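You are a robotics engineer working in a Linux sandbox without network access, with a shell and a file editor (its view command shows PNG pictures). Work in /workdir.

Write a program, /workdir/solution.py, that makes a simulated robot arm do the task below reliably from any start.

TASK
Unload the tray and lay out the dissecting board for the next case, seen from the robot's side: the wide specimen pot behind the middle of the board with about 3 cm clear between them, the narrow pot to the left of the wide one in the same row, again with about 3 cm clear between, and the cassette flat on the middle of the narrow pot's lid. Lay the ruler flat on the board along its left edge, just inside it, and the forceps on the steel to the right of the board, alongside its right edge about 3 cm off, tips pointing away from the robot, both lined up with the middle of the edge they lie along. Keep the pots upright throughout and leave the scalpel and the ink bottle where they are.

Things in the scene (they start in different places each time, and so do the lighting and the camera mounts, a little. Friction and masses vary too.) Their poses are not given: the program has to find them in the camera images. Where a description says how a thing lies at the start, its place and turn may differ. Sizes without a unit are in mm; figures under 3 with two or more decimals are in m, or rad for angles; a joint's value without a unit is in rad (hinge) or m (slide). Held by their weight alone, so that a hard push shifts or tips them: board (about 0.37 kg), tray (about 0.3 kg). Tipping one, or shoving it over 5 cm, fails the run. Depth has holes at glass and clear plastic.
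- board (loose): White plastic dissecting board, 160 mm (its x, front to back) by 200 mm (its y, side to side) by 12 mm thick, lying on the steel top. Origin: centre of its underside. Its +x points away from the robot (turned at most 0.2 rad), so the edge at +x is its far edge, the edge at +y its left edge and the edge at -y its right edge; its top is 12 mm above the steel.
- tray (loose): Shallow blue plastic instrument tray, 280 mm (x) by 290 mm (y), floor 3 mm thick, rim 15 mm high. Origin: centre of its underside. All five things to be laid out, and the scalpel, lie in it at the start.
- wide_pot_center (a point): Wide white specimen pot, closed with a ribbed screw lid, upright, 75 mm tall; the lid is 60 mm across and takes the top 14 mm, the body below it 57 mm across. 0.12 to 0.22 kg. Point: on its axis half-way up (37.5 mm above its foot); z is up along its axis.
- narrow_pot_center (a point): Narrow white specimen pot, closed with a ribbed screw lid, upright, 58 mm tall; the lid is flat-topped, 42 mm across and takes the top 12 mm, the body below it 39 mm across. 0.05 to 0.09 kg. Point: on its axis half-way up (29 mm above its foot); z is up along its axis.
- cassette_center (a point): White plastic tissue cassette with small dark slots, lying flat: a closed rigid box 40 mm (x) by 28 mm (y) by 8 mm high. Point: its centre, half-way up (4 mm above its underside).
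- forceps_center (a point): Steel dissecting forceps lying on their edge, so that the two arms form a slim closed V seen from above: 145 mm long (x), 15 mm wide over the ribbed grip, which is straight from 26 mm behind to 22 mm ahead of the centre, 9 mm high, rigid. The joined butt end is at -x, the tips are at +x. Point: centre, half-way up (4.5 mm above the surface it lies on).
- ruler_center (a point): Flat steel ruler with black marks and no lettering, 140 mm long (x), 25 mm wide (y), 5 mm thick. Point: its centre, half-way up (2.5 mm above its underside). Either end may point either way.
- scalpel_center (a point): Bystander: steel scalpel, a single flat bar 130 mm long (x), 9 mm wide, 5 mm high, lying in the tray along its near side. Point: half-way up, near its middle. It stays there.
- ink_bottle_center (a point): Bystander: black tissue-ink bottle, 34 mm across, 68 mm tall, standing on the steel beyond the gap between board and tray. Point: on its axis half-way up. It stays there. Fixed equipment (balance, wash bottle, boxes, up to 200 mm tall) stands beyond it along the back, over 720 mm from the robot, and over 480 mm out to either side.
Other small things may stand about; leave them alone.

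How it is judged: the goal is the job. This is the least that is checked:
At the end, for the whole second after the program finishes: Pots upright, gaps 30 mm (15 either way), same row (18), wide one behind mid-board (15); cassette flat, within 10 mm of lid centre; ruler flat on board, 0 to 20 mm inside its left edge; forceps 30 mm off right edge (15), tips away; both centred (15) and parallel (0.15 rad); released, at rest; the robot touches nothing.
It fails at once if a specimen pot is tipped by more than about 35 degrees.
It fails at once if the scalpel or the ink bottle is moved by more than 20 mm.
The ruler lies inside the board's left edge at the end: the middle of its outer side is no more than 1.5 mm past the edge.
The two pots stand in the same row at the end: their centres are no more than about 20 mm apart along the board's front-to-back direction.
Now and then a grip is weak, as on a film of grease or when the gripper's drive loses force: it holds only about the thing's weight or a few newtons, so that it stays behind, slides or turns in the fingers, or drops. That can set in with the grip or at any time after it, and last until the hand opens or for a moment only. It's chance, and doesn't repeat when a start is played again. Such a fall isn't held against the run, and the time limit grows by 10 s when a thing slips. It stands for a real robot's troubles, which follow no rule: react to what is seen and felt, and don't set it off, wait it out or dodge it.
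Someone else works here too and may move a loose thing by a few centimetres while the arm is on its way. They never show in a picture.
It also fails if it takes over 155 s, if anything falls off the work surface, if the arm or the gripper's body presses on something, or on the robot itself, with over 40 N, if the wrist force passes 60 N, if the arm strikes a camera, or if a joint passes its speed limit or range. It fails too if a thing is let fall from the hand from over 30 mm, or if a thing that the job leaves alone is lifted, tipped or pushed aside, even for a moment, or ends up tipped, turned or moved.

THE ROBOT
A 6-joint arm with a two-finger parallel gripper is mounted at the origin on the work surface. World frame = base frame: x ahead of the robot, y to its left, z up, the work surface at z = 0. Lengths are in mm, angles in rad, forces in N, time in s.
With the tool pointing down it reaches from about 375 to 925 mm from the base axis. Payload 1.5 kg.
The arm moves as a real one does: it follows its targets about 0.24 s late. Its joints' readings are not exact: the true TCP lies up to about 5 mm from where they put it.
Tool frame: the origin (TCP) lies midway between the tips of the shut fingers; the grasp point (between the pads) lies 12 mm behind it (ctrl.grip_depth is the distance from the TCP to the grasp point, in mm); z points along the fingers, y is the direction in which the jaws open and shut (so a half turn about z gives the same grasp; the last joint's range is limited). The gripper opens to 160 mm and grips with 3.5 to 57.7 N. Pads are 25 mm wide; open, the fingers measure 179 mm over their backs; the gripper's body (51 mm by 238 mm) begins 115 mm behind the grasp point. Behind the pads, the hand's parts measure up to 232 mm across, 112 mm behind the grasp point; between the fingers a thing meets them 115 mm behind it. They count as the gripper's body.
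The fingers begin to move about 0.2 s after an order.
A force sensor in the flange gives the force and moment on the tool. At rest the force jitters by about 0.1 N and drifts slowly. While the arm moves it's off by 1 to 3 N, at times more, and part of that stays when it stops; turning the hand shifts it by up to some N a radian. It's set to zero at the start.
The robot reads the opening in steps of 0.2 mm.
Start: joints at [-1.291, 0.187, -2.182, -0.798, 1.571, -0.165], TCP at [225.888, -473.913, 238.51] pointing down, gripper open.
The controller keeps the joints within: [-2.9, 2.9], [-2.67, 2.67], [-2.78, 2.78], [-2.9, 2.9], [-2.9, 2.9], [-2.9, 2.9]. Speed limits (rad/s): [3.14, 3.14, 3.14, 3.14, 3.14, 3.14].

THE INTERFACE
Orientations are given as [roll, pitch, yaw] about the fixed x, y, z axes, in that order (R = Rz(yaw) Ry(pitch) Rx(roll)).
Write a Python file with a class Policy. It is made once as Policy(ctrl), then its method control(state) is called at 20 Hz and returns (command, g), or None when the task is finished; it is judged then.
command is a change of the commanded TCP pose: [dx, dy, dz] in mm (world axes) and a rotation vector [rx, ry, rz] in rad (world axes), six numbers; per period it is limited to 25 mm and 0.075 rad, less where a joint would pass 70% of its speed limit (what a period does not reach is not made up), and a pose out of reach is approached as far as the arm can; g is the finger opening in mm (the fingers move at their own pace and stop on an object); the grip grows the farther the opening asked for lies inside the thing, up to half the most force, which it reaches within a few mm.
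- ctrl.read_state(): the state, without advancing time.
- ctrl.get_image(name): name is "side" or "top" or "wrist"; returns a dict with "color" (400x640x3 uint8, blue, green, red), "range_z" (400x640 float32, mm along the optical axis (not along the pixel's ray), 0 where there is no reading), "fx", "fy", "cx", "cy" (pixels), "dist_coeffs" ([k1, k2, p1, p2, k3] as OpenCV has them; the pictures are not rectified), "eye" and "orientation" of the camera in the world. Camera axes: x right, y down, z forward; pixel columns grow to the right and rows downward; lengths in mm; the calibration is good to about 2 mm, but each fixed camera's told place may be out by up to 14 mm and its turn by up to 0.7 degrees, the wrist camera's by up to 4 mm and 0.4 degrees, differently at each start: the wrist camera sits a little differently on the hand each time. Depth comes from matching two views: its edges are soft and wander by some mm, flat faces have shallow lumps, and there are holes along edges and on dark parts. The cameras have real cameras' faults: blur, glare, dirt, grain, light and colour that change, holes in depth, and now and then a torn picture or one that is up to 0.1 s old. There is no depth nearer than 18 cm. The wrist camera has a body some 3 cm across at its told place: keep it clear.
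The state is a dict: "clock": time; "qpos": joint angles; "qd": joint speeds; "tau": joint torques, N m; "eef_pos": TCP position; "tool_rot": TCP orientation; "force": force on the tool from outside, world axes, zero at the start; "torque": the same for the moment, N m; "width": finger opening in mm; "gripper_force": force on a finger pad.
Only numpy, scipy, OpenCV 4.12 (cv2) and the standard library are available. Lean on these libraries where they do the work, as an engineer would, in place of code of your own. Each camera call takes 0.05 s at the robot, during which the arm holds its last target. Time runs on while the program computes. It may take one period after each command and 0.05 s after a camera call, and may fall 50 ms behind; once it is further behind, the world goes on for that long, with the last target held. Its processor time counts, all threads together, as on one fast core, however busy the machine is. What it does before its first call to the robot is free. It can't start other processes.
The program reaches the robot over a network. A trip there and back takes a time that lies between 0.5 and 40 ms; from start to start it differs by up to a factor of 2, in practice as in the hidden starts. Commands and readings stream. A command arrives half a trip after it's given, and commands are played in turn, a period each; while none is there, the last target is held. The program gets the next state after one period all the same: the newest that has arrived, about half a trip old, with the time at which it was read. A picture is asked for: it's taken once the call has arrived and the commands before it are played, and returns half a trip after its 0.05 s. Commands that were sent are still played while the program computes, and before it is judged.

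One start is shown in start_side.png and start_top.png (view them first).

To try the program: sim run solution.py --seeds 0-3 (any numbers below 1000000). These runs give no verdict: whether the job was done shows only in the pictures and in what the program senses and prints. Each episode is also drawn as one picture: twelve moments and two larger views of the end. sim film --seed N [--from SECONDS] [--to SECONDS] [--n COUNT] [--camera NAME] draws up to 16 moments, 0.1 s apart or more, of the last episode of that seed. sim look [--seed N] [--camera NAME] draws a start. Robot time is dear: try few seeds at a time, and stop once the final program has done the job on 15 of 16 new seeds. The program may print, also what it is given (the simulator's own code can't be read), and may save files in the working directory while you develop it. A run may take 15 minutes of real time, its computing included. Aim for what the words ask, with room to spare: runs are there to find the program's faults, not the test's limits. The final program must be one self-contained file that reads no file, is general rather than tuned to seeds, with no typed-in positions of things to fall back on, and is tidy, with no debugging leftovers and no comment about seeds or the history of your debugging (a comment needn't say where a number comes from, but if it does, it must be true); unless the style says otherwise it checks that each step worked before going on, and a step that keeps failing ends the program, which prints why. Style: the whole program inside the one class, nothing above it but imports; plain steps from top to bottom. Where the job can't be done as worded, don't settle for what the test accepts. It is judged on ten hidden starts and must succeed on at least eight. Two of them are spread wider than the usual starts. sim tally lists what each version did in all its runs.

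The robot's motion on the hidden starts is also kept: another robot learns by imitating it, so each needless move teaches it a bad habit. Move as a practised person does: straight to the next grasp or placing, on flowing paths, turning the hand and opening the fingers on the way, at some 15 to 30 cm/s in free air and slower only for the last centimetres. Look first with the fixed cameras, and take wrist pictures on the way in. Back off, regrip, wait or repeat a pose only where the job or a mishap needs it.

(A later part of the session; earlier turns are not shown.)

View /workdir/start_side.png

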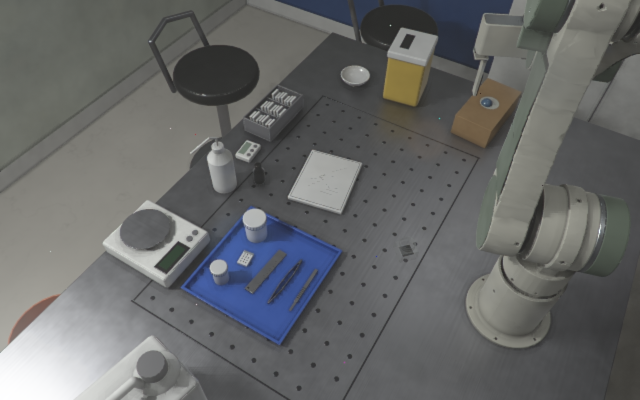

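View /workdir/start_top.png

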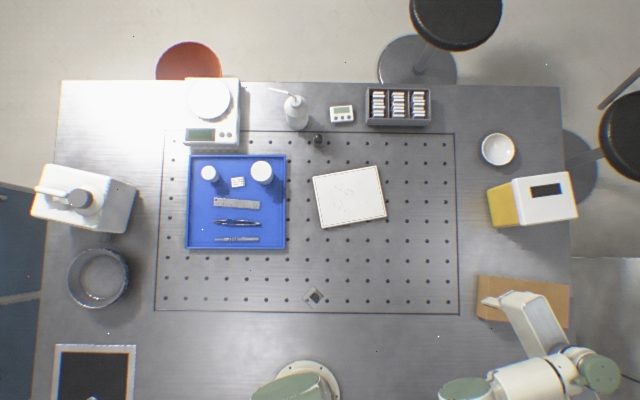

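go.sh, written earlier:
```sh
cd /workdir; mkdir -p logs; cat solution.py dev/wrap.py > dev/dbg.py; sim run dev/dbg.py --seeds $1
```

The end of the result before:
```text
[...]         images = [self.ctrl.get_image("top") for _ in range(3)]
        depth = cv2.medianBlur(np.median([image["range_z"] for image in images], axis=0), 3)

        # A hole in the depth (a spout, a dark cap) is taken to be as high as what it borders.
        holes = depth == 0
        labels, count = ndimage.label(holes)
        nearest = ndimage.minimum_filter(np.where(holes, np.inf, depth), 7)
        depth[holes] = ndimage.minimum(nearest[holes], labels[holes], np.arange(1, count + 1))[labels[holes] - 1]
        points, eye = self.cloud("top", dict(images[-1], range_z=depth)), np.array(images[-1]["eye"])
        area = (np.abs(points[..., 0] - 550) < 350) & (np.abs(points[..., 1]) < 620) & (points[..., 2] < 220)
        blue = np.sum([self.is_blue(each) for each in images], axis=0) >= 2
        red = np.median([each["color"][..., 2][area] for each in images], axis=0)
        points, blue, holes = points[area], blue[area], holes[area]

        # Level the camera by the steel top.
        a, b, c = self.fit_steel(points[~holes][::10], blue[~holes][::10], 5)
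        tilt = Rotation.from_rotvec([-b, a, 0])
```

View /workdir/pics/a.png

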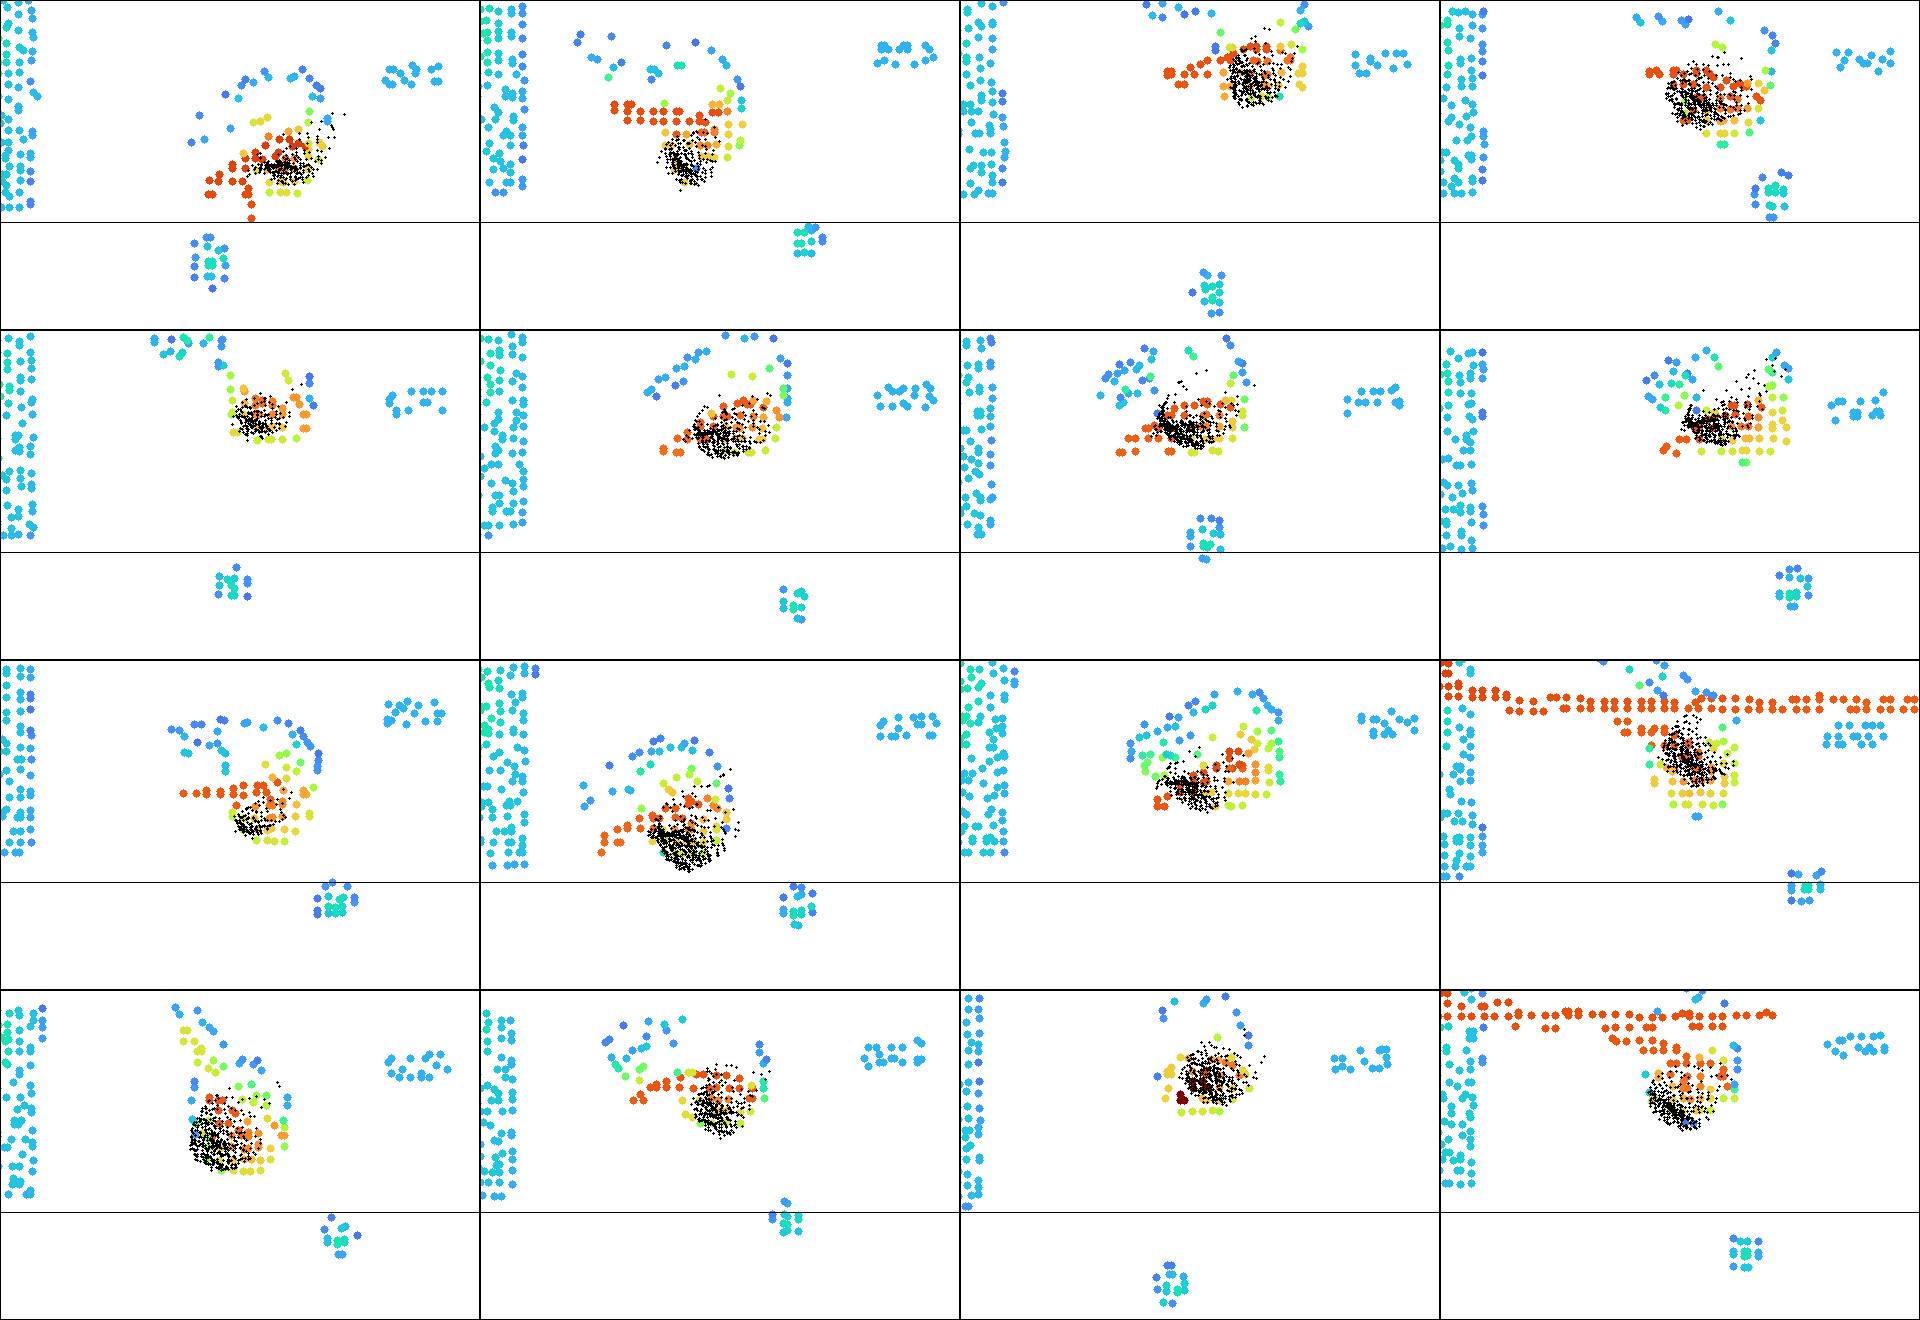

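```bash
cd /workdir && cat solution.py && cat dev/go.sh && sim tally
```

```text
"""Unload the instrument tray and lay out the dissecting board."""
import cv2
import numpy as np
from scipy import ndimage
from scipy.optimize import least_squares
from scipy.spatial import KDTree
from scipy.spatial.transform import Rotation
from scipy.special import expit


class Policy:
    """The job is one generator, run(), which yields a command each period.

    Things have poses (x, y, yaw), the hand has poses (x, y, z, yaw, lean).
    It points straight down unless it must lean to its left or right to clear tall equipment.
    Lengths are in mm, angles in rad.
    """

    DT = 0.05
    START = (225.888, -473.913, 238.51, -1.126, 0)   # the hand's commanded pose at the start
    JOBS = ("wide pot", "narrow pot", "ruler", "forceps", "cassette")
    POTS = ("wide pot", "narrow pot")
    SIZE = {"board": (160, 200, 12), "tray": (288, 298, 15),       # the tray over its rim
            "wide pot": (60, 60, 75), "narrow pot": (42, 42, 58),
            "ruler": (140, 25, 5), "forceps": (145, 15, 9), "cassette": (40, 28, 8)}
    # How far a thing may lie from its goal (along the board's x, along its y, turn).
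    SLACK = {"wide pot": (9, 9, np.inf), "narrow pot": (9, 9, np.inf), "ruler": (9, 6, 0.08),
             "forceps": (9, 8, 0.08), "cassette": (5.5, 5.5, np.inf)}
    GAP = 30            # clear space between things
    RULER_INSET = 8     # from the board's left edge to the ruler
    TRAY_FLOOR = 3
    POT_GRIP = 24       # the fingertips reach this far below a pot's top
    FINGER = 10         # thickness of a fingertip
    PICK_PLAY = 11      # room between each finger and a thing about to be gripped
    SPEED, LIFT_SPEED = 270, 150        # mm/s
    TURN_SPEED = 1.25                   # rad/s
    SIDEWAYS = (1, 1, 0, 1, 1)          # every part of the hand's pose but z
    MIN_REACH = 400     # paths keep this far from the base's axis
    ARM_OFFSET = 86.4   # the hand sits this far to the left of the plane the arm swings in
    WRIST_RANGE = 2.85
    MAX_TRIES = 5

    class Failed(Exception):
        """The job cannot go on."""

    class Lost(Exception):
        """The named thing is not where it should be."""

    def __init__(self, ctrl):
        cv2.setNumThreads(1)
        self.ctrl = ctrl
        self.state = None
        self.sent = np.array(self.START)    # pose commanded so far
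        self.queue = np.zeros((0, 5))       # pose changes still to be sent, one per period
        self.opening = 160.0
        self.held = None                    # name of the thing in the fingers
        self.held_width = 0.0
        self.held_turn = 0.0                # the hand's yaw less the thing's
        self.hang = 0.0                     # how far its underside is below the fingertips
        self.just_left = None               # (the thing last let go, z at which the fingers are clear of it)
        self.z_error = 0.5                  # the arm's z reading when the fingertips are on the steel
        self.camera_shift = np.zeros(3)     # correction of the wrist camera's place, in its own axes
        self.fingertips = np.zeros(3)       # where they are from the wrist camera, in its axes
        self.backlog = []                   # things still to be found in the last picture, one per period
        self.pose = {}                      # where each thing was last seen
        self.shift = {}                     # how far a goal has given way to something standing too near
        self.tips_ahead = 0.0               # evidence that the forceps' yaw points at their tips
        self.fixtures = np.zeros((0, 3))    # points on everything tall that is to be left alone
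        self.rays = {}                      # each camera's lines of sight
        self.script = self.run()

    def control(self, state):
        self.state = state
        try:
            return next(self.script, None)
        except self.Failed as reason:
            print(f"Stopped: {reason}")
            return None

    # ---------------------------------------------------------------- the job

    def run(self):
        self.calibrate_wrist_camera()
        self.survey()
        tries = dict.fromkeys(self.JOBS, 0)
        while self.jobs_left():
            name = self.jobs_left()[0]
            tries[name] += 1
            if tries[name] > self.MAX_TRIES:
                raise self.Failed(f"the {name} is not in place after {self.MAX_TRIES} tries")
            try:
                if (yield from self.pick(name)):
                    yield from self.place(name)
                if not self.jobs_left():
                    yield from self.review()
            except self.Lost as lost:
                self.brake()
                yield from self.search(lost.args[0])
                if not self.jobs_left():
                    yield from self.review()
        print("The board is laid out.")

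    def jobs_left(self):
        jobs = [name for name in self.JOBS if not self.in_place(name)]
        if jobs[:2] == list(self.POTS) and self.outside("narrow pot", self.goal("wide pot")[:2]) < 42:
            jobs[:2] = jobs[1::-1]      # the narrow pot stands in the wide one's way
        return jobs

    def in_place(self, name):
        if name not in self.pose:
            return False
        pose, goal = self.pose[name], self.goal(name)
        offset = self.to_local(pose[:2], (*goal[:2], self.pose["board"][2]))
        turn = self.wrap(pose[2] - goal[2], 2 * np.pi if name == "forceps" else np.pi)
        return bool(np.all(np.abs([*offset, turn]) <= self.SLACK[name]))

    def goal(self, name):
        """Where a thing belongs, given where the board and the pots are now."""
        board = self.pose["board"]
        far, left = np.array(self.SIZE["board"][:2]) / 2
        half = self.SIZE[name][1] / 2
        anchor, offset = {
            "wide pot": ("board", (far + self.GAP + half - 1, 0)),
            "narrow pot": ("wide pot", (0, self.SIZE["wide pot"][1] / 2 + self.GAP + half - 1)),
            "cassette": ("narrow pot", (0, 0)),
            "ruler": ("board", (0, left - self.RULER_INSET - half)),
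            "forceps": ("board", (0, -left - self.GAP - half + 2))}[name]
        origin = self.goal(anchor) if anchor == "wide pot" and not self.in_place(anchor) else self.pose[anchor]
        return self.to_world(np.add(offset, self.shift.get(name, 0)), (*origin[:2], board[2]))

    def pick(self, name):
        """Go to a thing and grip it. True if it is held."""
        if name not in self.pose:
            yield from self.search(name)
        pot = name in self.POTS
        others = [other for other in self.jobs_left() if other != name]
        heights = (self.POT_GRIP + 42, self.POT_GRIP + 14) if pot else (58, 26)
        yield from self.approach(lambda: self.plan_grasp(name), name, *heights, later=others)
        if self.in_place(name):
            return False
        grasp, opening = self.plan_grasp(name)
        if name == "ruler":     # so thin that the fingertips must feel for the surface
            yield from self.land(grasp[2], touch=True)
        else:
            yield from self.land(grasp[2] + 2, touch=False)

        width = opening - 2 * self.PICK_PLAY
        self.opening = width - 10
        yield from self.wait(lambda: self.state["width"] < width - 6 or (
            self.state["gripper_force"] > 12 and self.state["width"] < width + 4), 0.8)
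        self.resync()
        if abs(self.state["width"] - width) > 4:
            print(f"Missed the {name}.")
            yield from self.release(name, opening)
            raise self.Lost(name)
        self.held, self.held_width = name, self.state["width"]
        self.hang = self.sent[2] - self.z_error - self.support(name)
        self.held_turn = self.sent[3] - self.pose[name][2]
        self.held_turn -= self.wrap(self.held_turn, np.pi / 2)
        return True

    def place(self, name):
        """Carry the held thing to its goal and set it down."""
        landmark = {"narrow pot": "wide pot", "cassette": "narrow pot"}.get(name, "board")
        cassette_rides = name == "narrow pot" and self.support("cassette") > self.SIZE[name][2] - 1
        heights = (40, 20) if name in self.POTS else (76, 52) if name == "cassette" else (52, 22)
        for _ in range(3):
            yield from self.approach(lambda: self.plan_placing(name), landmark, *heights)
            height = self.plan_placing(name)[0][2]
            yield from self.land(height, touch=True)
            if self.end()[2] < height + self.POT_GRIP + 3:
                break
            self.rise(25, self.ease(0.2, 5))
        else:
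            raise self.Failed(f"something is in the way of the {name}")
        if np.hypot(*self.shift.get(name, (0, 0))) > 3:
            print(f"Too little room for the {name}: it is set {np.hypot(*self.shift[name]):.0f} mm off its place.")

        self.pose[name] = np.array([*self.sent[:2], self.sent[3] - self.held_turn])
        if cassette_rides:
            self.pose["cassette"][:2] = self.sent[:2]
        leaning = abs(self.sent[4]) > 0.01
        self.rise(4 * abs(self.sent[4]), [1])       # the lower finger dips as it opens
        yield from self.release(name, self.held_width + (7 if leaning else 10 if name == "forceps" else 14))

    def release(self, name, opening):
        """Open the fingers. The next move rises from the thing and checks it on the way."""
        self.held, self.hang, self.opening = None, 0.0, opening
        width = self.state["width"]
        yield from self.wait(lambda: self.state["width"] > width + 1, 0.6)
        self.resync()
        self.just_left = (name, self.sent[2] + self.POT_GRIP + 3)

    def search(self, name):
        """Look for a thing from higher up, over the place where it is thought to be."""
        spot = self.pose.get(name, self.pose["tray"])
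        if self.just_left:
            self.just_left = (None, self.just_left[1])      # rise clear as usual, but skip the passing check
        for height, radius in ((125, 100), (200, 160), (290, 260)):
            yield from self.travel([*spot[:2], height, self.end()[3], 0], 130)
            yield from self.pause(len(self.queue) * self.DT + 0.1)
            if self.look(name, radius=radius):
                return
        raise self.Failed(f"cannot find the {name}" + (" standing upright" if name in self.POTS else ""))

    def review(self):
        """Draw back above the board and check the whole layout."""
        spot = self.to_world((30, 0), self.pose["board"])
        yield from self.travel([*spot[:2], 210, self.end()[3], 0], 160)
        yield from self.pause(len(self.queue) * self.DT + 0.25)
        before = dict(self.pose)
        self.look("board", later=self.JOBS)
        yield from self.wait(lambda: not self.backlog, 1)
        for name, pose in before.items():       # close-up pictures are the more exact, unless it has moved
            if np.hypot(*(self.pose[name] - pose)[:2]) < 10 and abs(self.pose[name][2] - pose[2]) < 0.1:
                self.pose[name] = pose

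    # ---------------------------------------------------------------- planning

    def plan_grasp(self, name):
        """The hand's pose and opening for gripping a thing."""
        x, y, yaw = self.pose[name]
        length, width, height = self.SIZE[name]
        z = self.support(name) + self.z_error
        if name in self.POTS:
            z += height - self.POT_GRIP
            options = [(turn, width, 0) for turn in self.end()[3] + np.arange(-6, 7) * np.pi / 12]
        elif name == "cassette":
            options = [(yaw + k * np.pi / 2, (width, length)[k % 2], k % 2) for k in range(4)]
        elif name == "ruler":
            options = [(yaw, width, 0), (yaw + np.pi, width, 0)]
        else:
            options = [(yaw, width, 0), (yaw + np.pi, width, 20)]
        return self.best_turn(name, (x, y, z), options, self.PICK_PLAY)

    def plan_placing(self, name):
        """The hand's pose and opening for setting the held thing down at its goal."""
        self.make_room(name)
        x, y, yaw = self.goal(name)
        z = self.support(name, (x, y)) + self.z_error + self.hang
        if name in (*self.POTS, "cassette"):
            turns = self.end()[3] + np.arange(-6, 7) * np.pi / 12
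            return self.best_turn(name, (x, y, z), [(turn, self.held_width, 0) for turn in turns], 7)

        # The yaw is given, so the hand leans if its body would meet something tall.
        turn = yaw + (self.held_turn if name == "forceps" else 0)
        pose, opening = self.best_turn(name, (x, y, z), [(turn, self.held_width, 0)], 7)
        tall = self.fixtures[self.fixtures[:, 2] > 90]
        for margin in (24, 10):
            for lean in sorted(np.arange(-10, 11) * 0.06, key=abs):
                dip = (self.held_width / 2 + self.FINGER) * np.sin(abs(lean))
                leaning = pose + (0, 0, max(dip - self.hang, 0), 0, lean)
                if self.body_height(tall, leaning, margin) < leaning[2]:
                    return leaning, opening
        raise self.Failed(f"there is no room for the hand to lay down the {name}")

    def make_room(self, name):
        """Shift a goal by the least that keeps the thing off the fixtures and the tray, within about a centimetre."""
        # Circles (x, y, radius) to keep free. The wide pot leaves most of the room the narrow one needs.
        circles = {"wide pot": [(0, 0, 37), (0, 80, 23)], "narrow pot": [(0, 0, 28)],
                   "forceps": [(70, 0, 10), (-70, 0, 10), (35, 0, 13), (-35, 0, 13), (0, -7.5, 19)]}.get(name)
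        if circles is None:
            return
        circles = np.array(circles)
        self.shift[name] = np.zeros(2)
        points = self.to_local(np.vstack([self.fixtures, self.outline("tray")])[:, :2], self.goal(name))
        shifts = np.indices((13, 9)).reshape(2, -1).T * 2.0 - (12, 8)
        room = KDTree(points).query(shifts[:, None] + circles[:, :2], distance_upper_bound=40)[0]
        lack = np.maximum(circles[:, 2] - room, 0)
        self.shift[name] = shifts[np.argmin(shifts ** 2 @ (1, 3) + 12 * (lack ** 2).sum(axis=1))]

    def best_turn(self, name, point, options, play):
        """Of the options (yaw, width, cost), take one near the hand's yaw that leaves it room."""
        heading = np.arctan2(point[1], point[0]) - np.arcsin(self.ARM_OFFSET / np.hypot(*point[:2]))
        points = self.obstacles(name)
        points = points[np.hypot(*(points[:, :2] - point[:2]).T) < 170]
        ranked = []
        for yaw, width, cost in options:
            # A little past the wrist's range will do: the closing fingers square the thing up.
            wrist = self.wrap(yaw - heading)
            short = max(abs(wrist) - self.WRIST_RANGE, 0)
            if short > (0.05 if self.held else 0.3):
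                continue
            yaw, cost = heading + wrist - np.sign(wrist) * short, cost + 10 * short
            x, y = np.abs(self.to_local(points[:, :2], (*point[:2], yaw))).T
            above = points[:, 2] - point[2]
            finger = np.hypot(np.maximum(x - 12.5, 0), np.maximum(y - width / 2 - play - self.FINGER, 0))
< truncated lines 288-588 >
...Level the camera by the steel top.
        a, b, c = self.fit_steel(points[~holes][::10], blue[~holes][::10], 5)
        tilt = Rotation.from_rotvec([-b, a, 0])
        points = tilt.apply(points - eye) + eye - (0, 0, a * eye[0] + b * eye[1] + c)
        xy, z = points[:, :2], points[:, 2]

        middle = np.array([*np.median(xy, axis=0), 0])
        self.find_roughly("tray", xy, blue, middle, 420)
        clear = ~holes & (z < 24) & (self.outside("tray", xy) > 0)
        self.find_roughly("board", xy[clear], z[clear] > self.SIZE["board"][2] / 2, middle, 420)
        free = ~holes & (self.outside("tray", xy) < 10)
        for name in self.POTS:
            self.find_roughly(name, xy[free], z[free] > self.SIZE[name][2] - 12, self.pose["tray"], 150)
            free &= self.outside(name, xy) > 4

        # The flat things are too thin for this camera's depth, but stand out against the blue.
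        floor = (self.outside("tray", xy) < -8) & (z < 22)
        pale = red > 1.3 * np.median(red[floor]) + 15
        for name in ("ruler", "cassette"):
            self.pose[name] = self.scan(name, xy[floor], pale[floor], self.pose["tray"], 140, np.pi / 2, 4, 0.6)
            floor &= self.outside(name, xy) > 3

        # The rest is to be left alone. A hole on the bare steel may be glass.
        points[holes, 2] = np.maximum(z[holes], 45)
        own_hand = (np.hypot(*(xy - self.sent[:2]).T) < 170) & (z > 120)
        points = points[(points[:, 2] > 24) & ~own_hand
                        & (self.outside("tray", xy) > 5) & (self.outside("board", xy) > 5)]
        points = points[np.argsort(-points[:, 2])]
        first = np.unique(np.round(points[:, :2] / 10) @ (1000, 1), return_index=True)[1]
        self.fixtures = points[first] + (0, 0, 8)

    def find_roughly(self, name, xy, yes, guess, radius):
        rough = self.scan(name, xy, yes, guess, radius, 0.3, 4 if name in self.POTS else 10, 0.6)
        self.pose[name], misfit, seen = self.refine(name, xy, yes, rough, 3)
        if misfit > 0.6 or seen < 0.2:
            raise self.Failed(f"the top camera does not show the {name}")

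    def look(self, name, later=(), radius=70):
        """Take a wrist picture and update the things in it. True if the named one was seen."""
        self.backlog = []
        image = self.ctrl.get_image("wrist")
        valid = image["range_z"] > 0
        points, blue = self.cloud("wrist", image)[valid], self.is_blue(image)[valid]
        tips = image["eye"] + Rotation.from_euler("xyz", image["orientation"]).apply(self.fingertips)
        if self.held in self.POTS:
            self.measure_hang(points, tips)
        plane = self.fit_steel(points[::60], blue[::60], 2.5)
        if plane is None:
            return False
        points[:, 2] -= points[:, 0] * plane[0] + points[:, 1] * plane[1] + plane[2]
        view = (points, blue, np.array(image["eye"]))
        for base, near in (("tray", 45), ("board", 70)):
            if base != name and self.outside(base, tips[:2]) < near:
                self.locate(base, view, 50, 0.2)
        self.backlog = [(other, view, 45, 0.25) for other in later]
        seen = (self.locate(name, view, radius, 0.25)
                or (name not in ("board", *self.POTS) and self.locate(name, view, radius, np.pi / 2)))
        if self.held in ("forceps", *self.POTS):
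            self.update_fixtures(points[::3], tips)
        return seen

    def update_fixtures(self, points, tips):
        """Replace what the top camera showed of low things around the hand by what the wrist camera shows."""
        along, across = np.abs(self.to_local(points[:, :2], (*tips[:2], self.state["tool_rot"][2]))).T
        length, width, _ = self.SIZE[self.held]
        load = (along < length / 2 + 20) & (across < width / 2 + 30) & (points[:, 2] > tips[2] - self.hang - 20)
        points = points[~load & (np.hypot(along, across) < 170)]
        key = (1000, 1)
        cells, first, count = np.unique(np.round(points[:, :2] / 4) @ key, return_index=True, return_counts=True)
        stale = np.isin(np.round(self.fixtures[:, :2] / 4) @ key, cells[count > 2]) & (self.fixtures[:, 2] < 100)
        fresh = points[first[count > 2]]
        fresh = fresh[fresh[:, 2] > 24]
        for pot in self.POTS:
            fresh = fresh[(self.outside(pot, fresh[:, :2]) > 10) | (pot == self.held)]
        self.fixtures = np.vstack([self.fixtures[~stale], fresh])

    def measure_hang(self, points, tips):
        """See by its lid whether the held pot has slid down between the fingers."""
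        lid = points[(points[:, 2] > tips[2] - 4) & (points[:, 2] < tips[2] + self.POT_GRIP + 6)] - tips
        lid = lid[np.hypot(*lid[:, :2].T) < 18]
        if len(lid) > 200:
            hang = self.SIZE[self.held][2] - np.median(lid[:, 2])
            if hang > self.hang + 4.5:
                self.hang = hang

    def locate(self, name, view, radius, turn):
        """Update a thing's pose from a wrist picture. True if it shows well enough."""
        points, blue, eye = view
        guess = self.pose.get(name)
        if guess is None:
            guess, radius, turn = self.pose["tray"] + (0, 0, np.pi / 2), 80, max(turn, 0.45)
        large = name in ("board", "tray")
        if large:
            points, blue = points[::5], blue[::5]
        span = np.hypot(*self.SIZE[name][:2]) / 2 + radius + 10
        near = (np.abs(points[:, 0] - guess[0]) < span) & (np.abs(points[:, 1] - guess[1]) < span)
        points = points[near]
        xy, yes = self.votes(name, points, blue[near], eye)

        def settle(rough):
            fit = self.refine(name, xy, yes, rough, 2.5 if large else 1)
            if np.hypot(*(fit[0] - rough)[:2]) > (8 if large else 4):
                fit = self.refine(name, xy, yes, fit[0], 2.5 if large else 1)
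            return fit

        # Try it where it was, and search about only if that does not fit.
        pose, misfit, seen = settle(guess)
        stayed = large or (np.hypot(*(pose - guess)[:2]) < 5 and seen > (0.05 if name in self.POTS else 0.3))
        if not stayed or misfit > (0.06 if large else 0.13):
            blind = 0.55 if name == "forceps" else 0.35
            fit = settle(self.scan(name, xy, yes, guess, radius, turn, 6 if large else 2.5, blind))
            if fit[2] > 0.3 and (seen < 0.3 or fit[1] < misfit + (-0.04 if stayed else 0.04)):
                (pose, misfit, seen), stayed = fit, False
        if misfit > 0.26:
            return False
        if seen < (0.45 if name in self.POTS else 0.3):
            return stayed and name in self.POTS     # a sliver of lid can only confirm
        self.pose[name] = self.orient_forceps(pose, points) if name == "forceps" else pose
        return True

    def orient_forceps(self, pose, points):
        """Turn the pose towards the tips: near its end the butt is solid and stands higher than they do."""
        along, across = self.to_local(points[:, :2], pose).T
        relief = points[:, 2] - self.support("forceps", pose[:2])
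        for side in (-1, 1):
            end = (np.abs(side * along - 62) < 6) & (np.abs(across) < 1.5) & (relief < 14)
            if end.sum() > 12:
                self.tips_ahead += side * (6.2 - relief[end].mean()) * min(end.sum() / 60, 1) ** 2
        if self.tips_ahead < 0:
            self.tips_ahead *= -1
            return pose + (0, 0, np.pi)
        return pose

    def votes(self, name, points, blue, eye):
        """Places (x, y) that a picture tells about, and whether each looks like the thing's top."""
        xy, z = points[:, :2], points[:, 2]
        height = self.SIZE[name][2]
        if name == "tray":
            yes = z > self.TRAY_FLOOR / 2
            tells = blue | ~yes
        elif name == "board":
            tells, yes = z < 24, (z > height / 2) & ~blue
        elif name in self.POTS:
            yes = (z > height - 5) & (z < height + 14)
            tells = yes | (z < 22)
        else:
            on_lid = name == "cassette" and self.support(name) > self.SIZE["board"][2]
            z = z - self.ground(name, xy, overhang=10 * on_lid)
            edges = (np.abs(self.outside("tray", xy) + 3) < 8) | (np.abs(self.outside("board", xy)) < 4)
            tells, yes = (z < 22) & ~edges, z > (height - 2.5 if name == "cassette" else 2.7)

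        # A line of sight that reached lower ground also passed freely through the level of the top.
        low = (z < height - 5) if name in self.POTS else tells & ~yes & (z < 2) & (name != "forceps")
        free = xy[low] + (eye[:2] - xy[low]) * ((height - z[low]) / (eye[2] - points[low, 2]))[:, None]
        return np.vstack([xy[tells], free]), np.concatenate([yes[tells], np.zeros(len(free), bool)])

    def tally(self, xy, yes, pose, half, cell):
        """Grid of the shares of (no, yes) votes about a pose, in its axes. Both are 0 where nothing shows."""
        column, row = np.floor(self.to_local(xy, pose) / cell + half + 0.5).astype(int).T
        columns, rows = 2 * half + 1
        inside = (column >= 0) & (column < columns) & (row >= 0) & (row < rows)
        counts = np.bincount(((row * columns + column) * 2 + yes)[inside], minlength=2 * rows * columns)
        counts = cv2.GaussianBlur(counts.reshape(rows, columns, 2).astype(np.float32), (3, 3), 0.5)
        return counts / np.maximum(counts[..., :1] + counts[..., 1:], 0.15)

    def scan(self, name, xy, yes, guess, radius, turn, cell, blind):
        """Slide and turn a thing's outline over the votes to where the fewest disagree.

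        What is out of sight counts as disagreeing by the share blind.
        """
        half, local = self.grid(name, 3 * cell, cell)
        top = self.cover(name, local, cell / 4)
        free = (1 - top) * (self.outline_distance(name, local) < 3 * cell)
        stencil = np.dstack([top * max(free.sum() / top.sum(), 1), free]).astype(np.float32)
        slide = int(radius / cell)
        middle = int(np.hypot(*half)) + slide
        shares = self.tally(xy, yes, guess, np.array([middle, middle]), cell)
        costs = shares + blind * (1 - shares[..., :1] - shares[..., 1:])
        pull = np.hypot(*(np.indices((2 * slide + 1,) * 2) - slide)) * cell * 5e-5
        step = 3 * cell / np.hypot(*self.SIZE[name][:2])
        count = 0 if name in self.POTS else round(turn / step)
        found = []
        for angle in step * np.arange(-count, count + 1):
            spin = cv2.getRotationMatrix2D((middle, middle), np.degrees(angle), 1)
            spin[:, 2] += half + slide - middle
            turned = cv2.warpAffine(costs, spin, (2 * (half + slide) + 1).tolist(), borderValue=(blind, blind))
            cost, _, spot, _ = cv2.minMaxLoc(cv2.matchTemplate(turned, stencil, cv2.TM_CCORR) / stencil.sum() + pull)
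            found.append((cost, angle, spot))
        _, angle, spot = min(found)
        return self.to_world((np.array(spot) - slide) * cell, guess + (0, 0, angle))

    def refine(self, name, xy, yes, guess, cell):
        """Fit a thing's outline closely. Returns the pose, the share that disagrees and the share in sight."""
        half, local = self.grid(name, 7 * cell, cell)
        shares = self.tally(xy, yes, guess, half, cell)
        known = shares.sum(axis=2) > 0.99
        near = known & (np.abs(self.outline_distance(name, local)) < 6 * cell)
        cells, values = local[near], shares[near, 1]
        scale = np.array([1, 1, 0 if name in self.POTS else 2 / self.SIZE[name][0]])

        def residuals(shift):
            return np.append(self.cover(name, self.to_local(cells, shift * scale), 0.6 * cell) - values, 0.05 * shift)

        shift = least_squares(residuals, np.zeros(3), method="lm", xtol=0.02, ftol=1e-3, max_nfev=40).x * scale
        local = self.to_local(local, shift)
        cover = self.cover(name, local, 0.5 * cell)
        top, free = cover > 0.8, (cover < 0.04) & (self.outline_distance(name, local) < 6 * cell)
        misfit = max(shares[top, 0].sum() / (shares[top].sum() + 1), shares[free, 1].sum() / (shares[free].sum() + 60))
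        return self.to_world(shift[:2], guess) + (0, 0, shift[2]), misfit, known[top].mean()

    def grid(self, name, border, cell):
        """Cells over a thing and a border: their count each way from the middle, and their (x, y)."""
        half = np.ceil((np.array(self.SIZE[name][:2]) / 2 + border) / cell).astype(int)
        return half, (np.indices(2 * half + 1).T - half) * float(cell)

    def cover(self, name, local, softness):
        """1 on a thing's top and 0 off it, with soft edges. The forceps are open between their arms."""
        distance = self.outline_distance(name, local)
        if name == "forceps":
            distance = np.maximum(distance, -distance - 3.4)
        return expit(-distance / softness)

    # ---------------------------------------------------------------- plane geometry

    @staticmethod
    def wrap(angle, period=2 * np.pi):
        return (angle + period / 2) % period - period / 2

    @staticmethod
    def to_local(xy, pose):
        cos, sin = np.cos(pose[2]), np.sin(pose[2])
        x, y = xy[..., 0] - pose[0], xy[..., 1] - pose[1]
        return np.stack([cos * x + sin * y, cos * y - sin * x], axis=-1)

    @staticmethod
    def to_world(offset, pose):
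        cos, sin = np.cos(pose[2]), np.sin(pose[2])
        return np.array([pose[0] + cos * offset[0] - sin * offset[1],
                         pose[1] + sin * offset[0] + cos * offset[1], pose[2]])
cd /workdir; mkdir -p logs; cat solution.py dev/wrap.py > dev/dbg.py; sim run dev/dbg.py --seeds $1
version 1, dev/cap.py: 2 runs, on seeds 0-1; peak wrist force 0 N, highest fall 0 mm, largest shift of a thing to be left alone 0 mm
version 2, dev/cap.py: 16 runs, on seeds 0-15; peak wrist force 0 N, highest fall 0 mm, largest shift of a thing to be left alone 0 mm
version 3, dev/probe.py: 3 runs, on seeds 0-2; peak wrist force 21 N, highest fall 0 mm, largest shift of a thing to be left alone 0 mm
version 4, dev/dbg.py: 2 runs, on seeds 0-1; peak wrist force 11 N, highest fall 0 mm, largest shift of a thing to be left alone 2 mm
version 5, dev/dbg.py: 4 runs, on seeds 0,2,4-5; peak wrist force 45 N, highest fall 14 mm, largest shift of a thing to be left alone 15 mm
version 6, dev/dbg.py: 4 runs, on seeds 2,4,6-7; peak wrist force 10 N, highest fall 0 mm, largest shift of a thing to be left alone 1 mm
version 7, dev/dbg.py: 10 runs, on seeds 8-17; peak wrist force 42 N, highest fall 0 mm, largest shift of a thing to be left alone 2 mm
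version 8, dev/dbg.py: 5 runs, on seeds 1,3,9,14,17; peak wrist force 15 N, highest fall 0 mm, largest shift of a thing to be left alone 2 mm
version 9, dev/inject.py: 4 runs, on seeds 20-23; peak wrist force 12 N, highest fall 103 mm, largest shift of a thing to be left alone 1 mm
version 10, dev/inject.py: 2 runs, on seeds 24-25; peak wrist force 12 N, highest fall 0 mm, largest shift of a thing to be left alone 1 mm
The program as it stands hasn't run.
```

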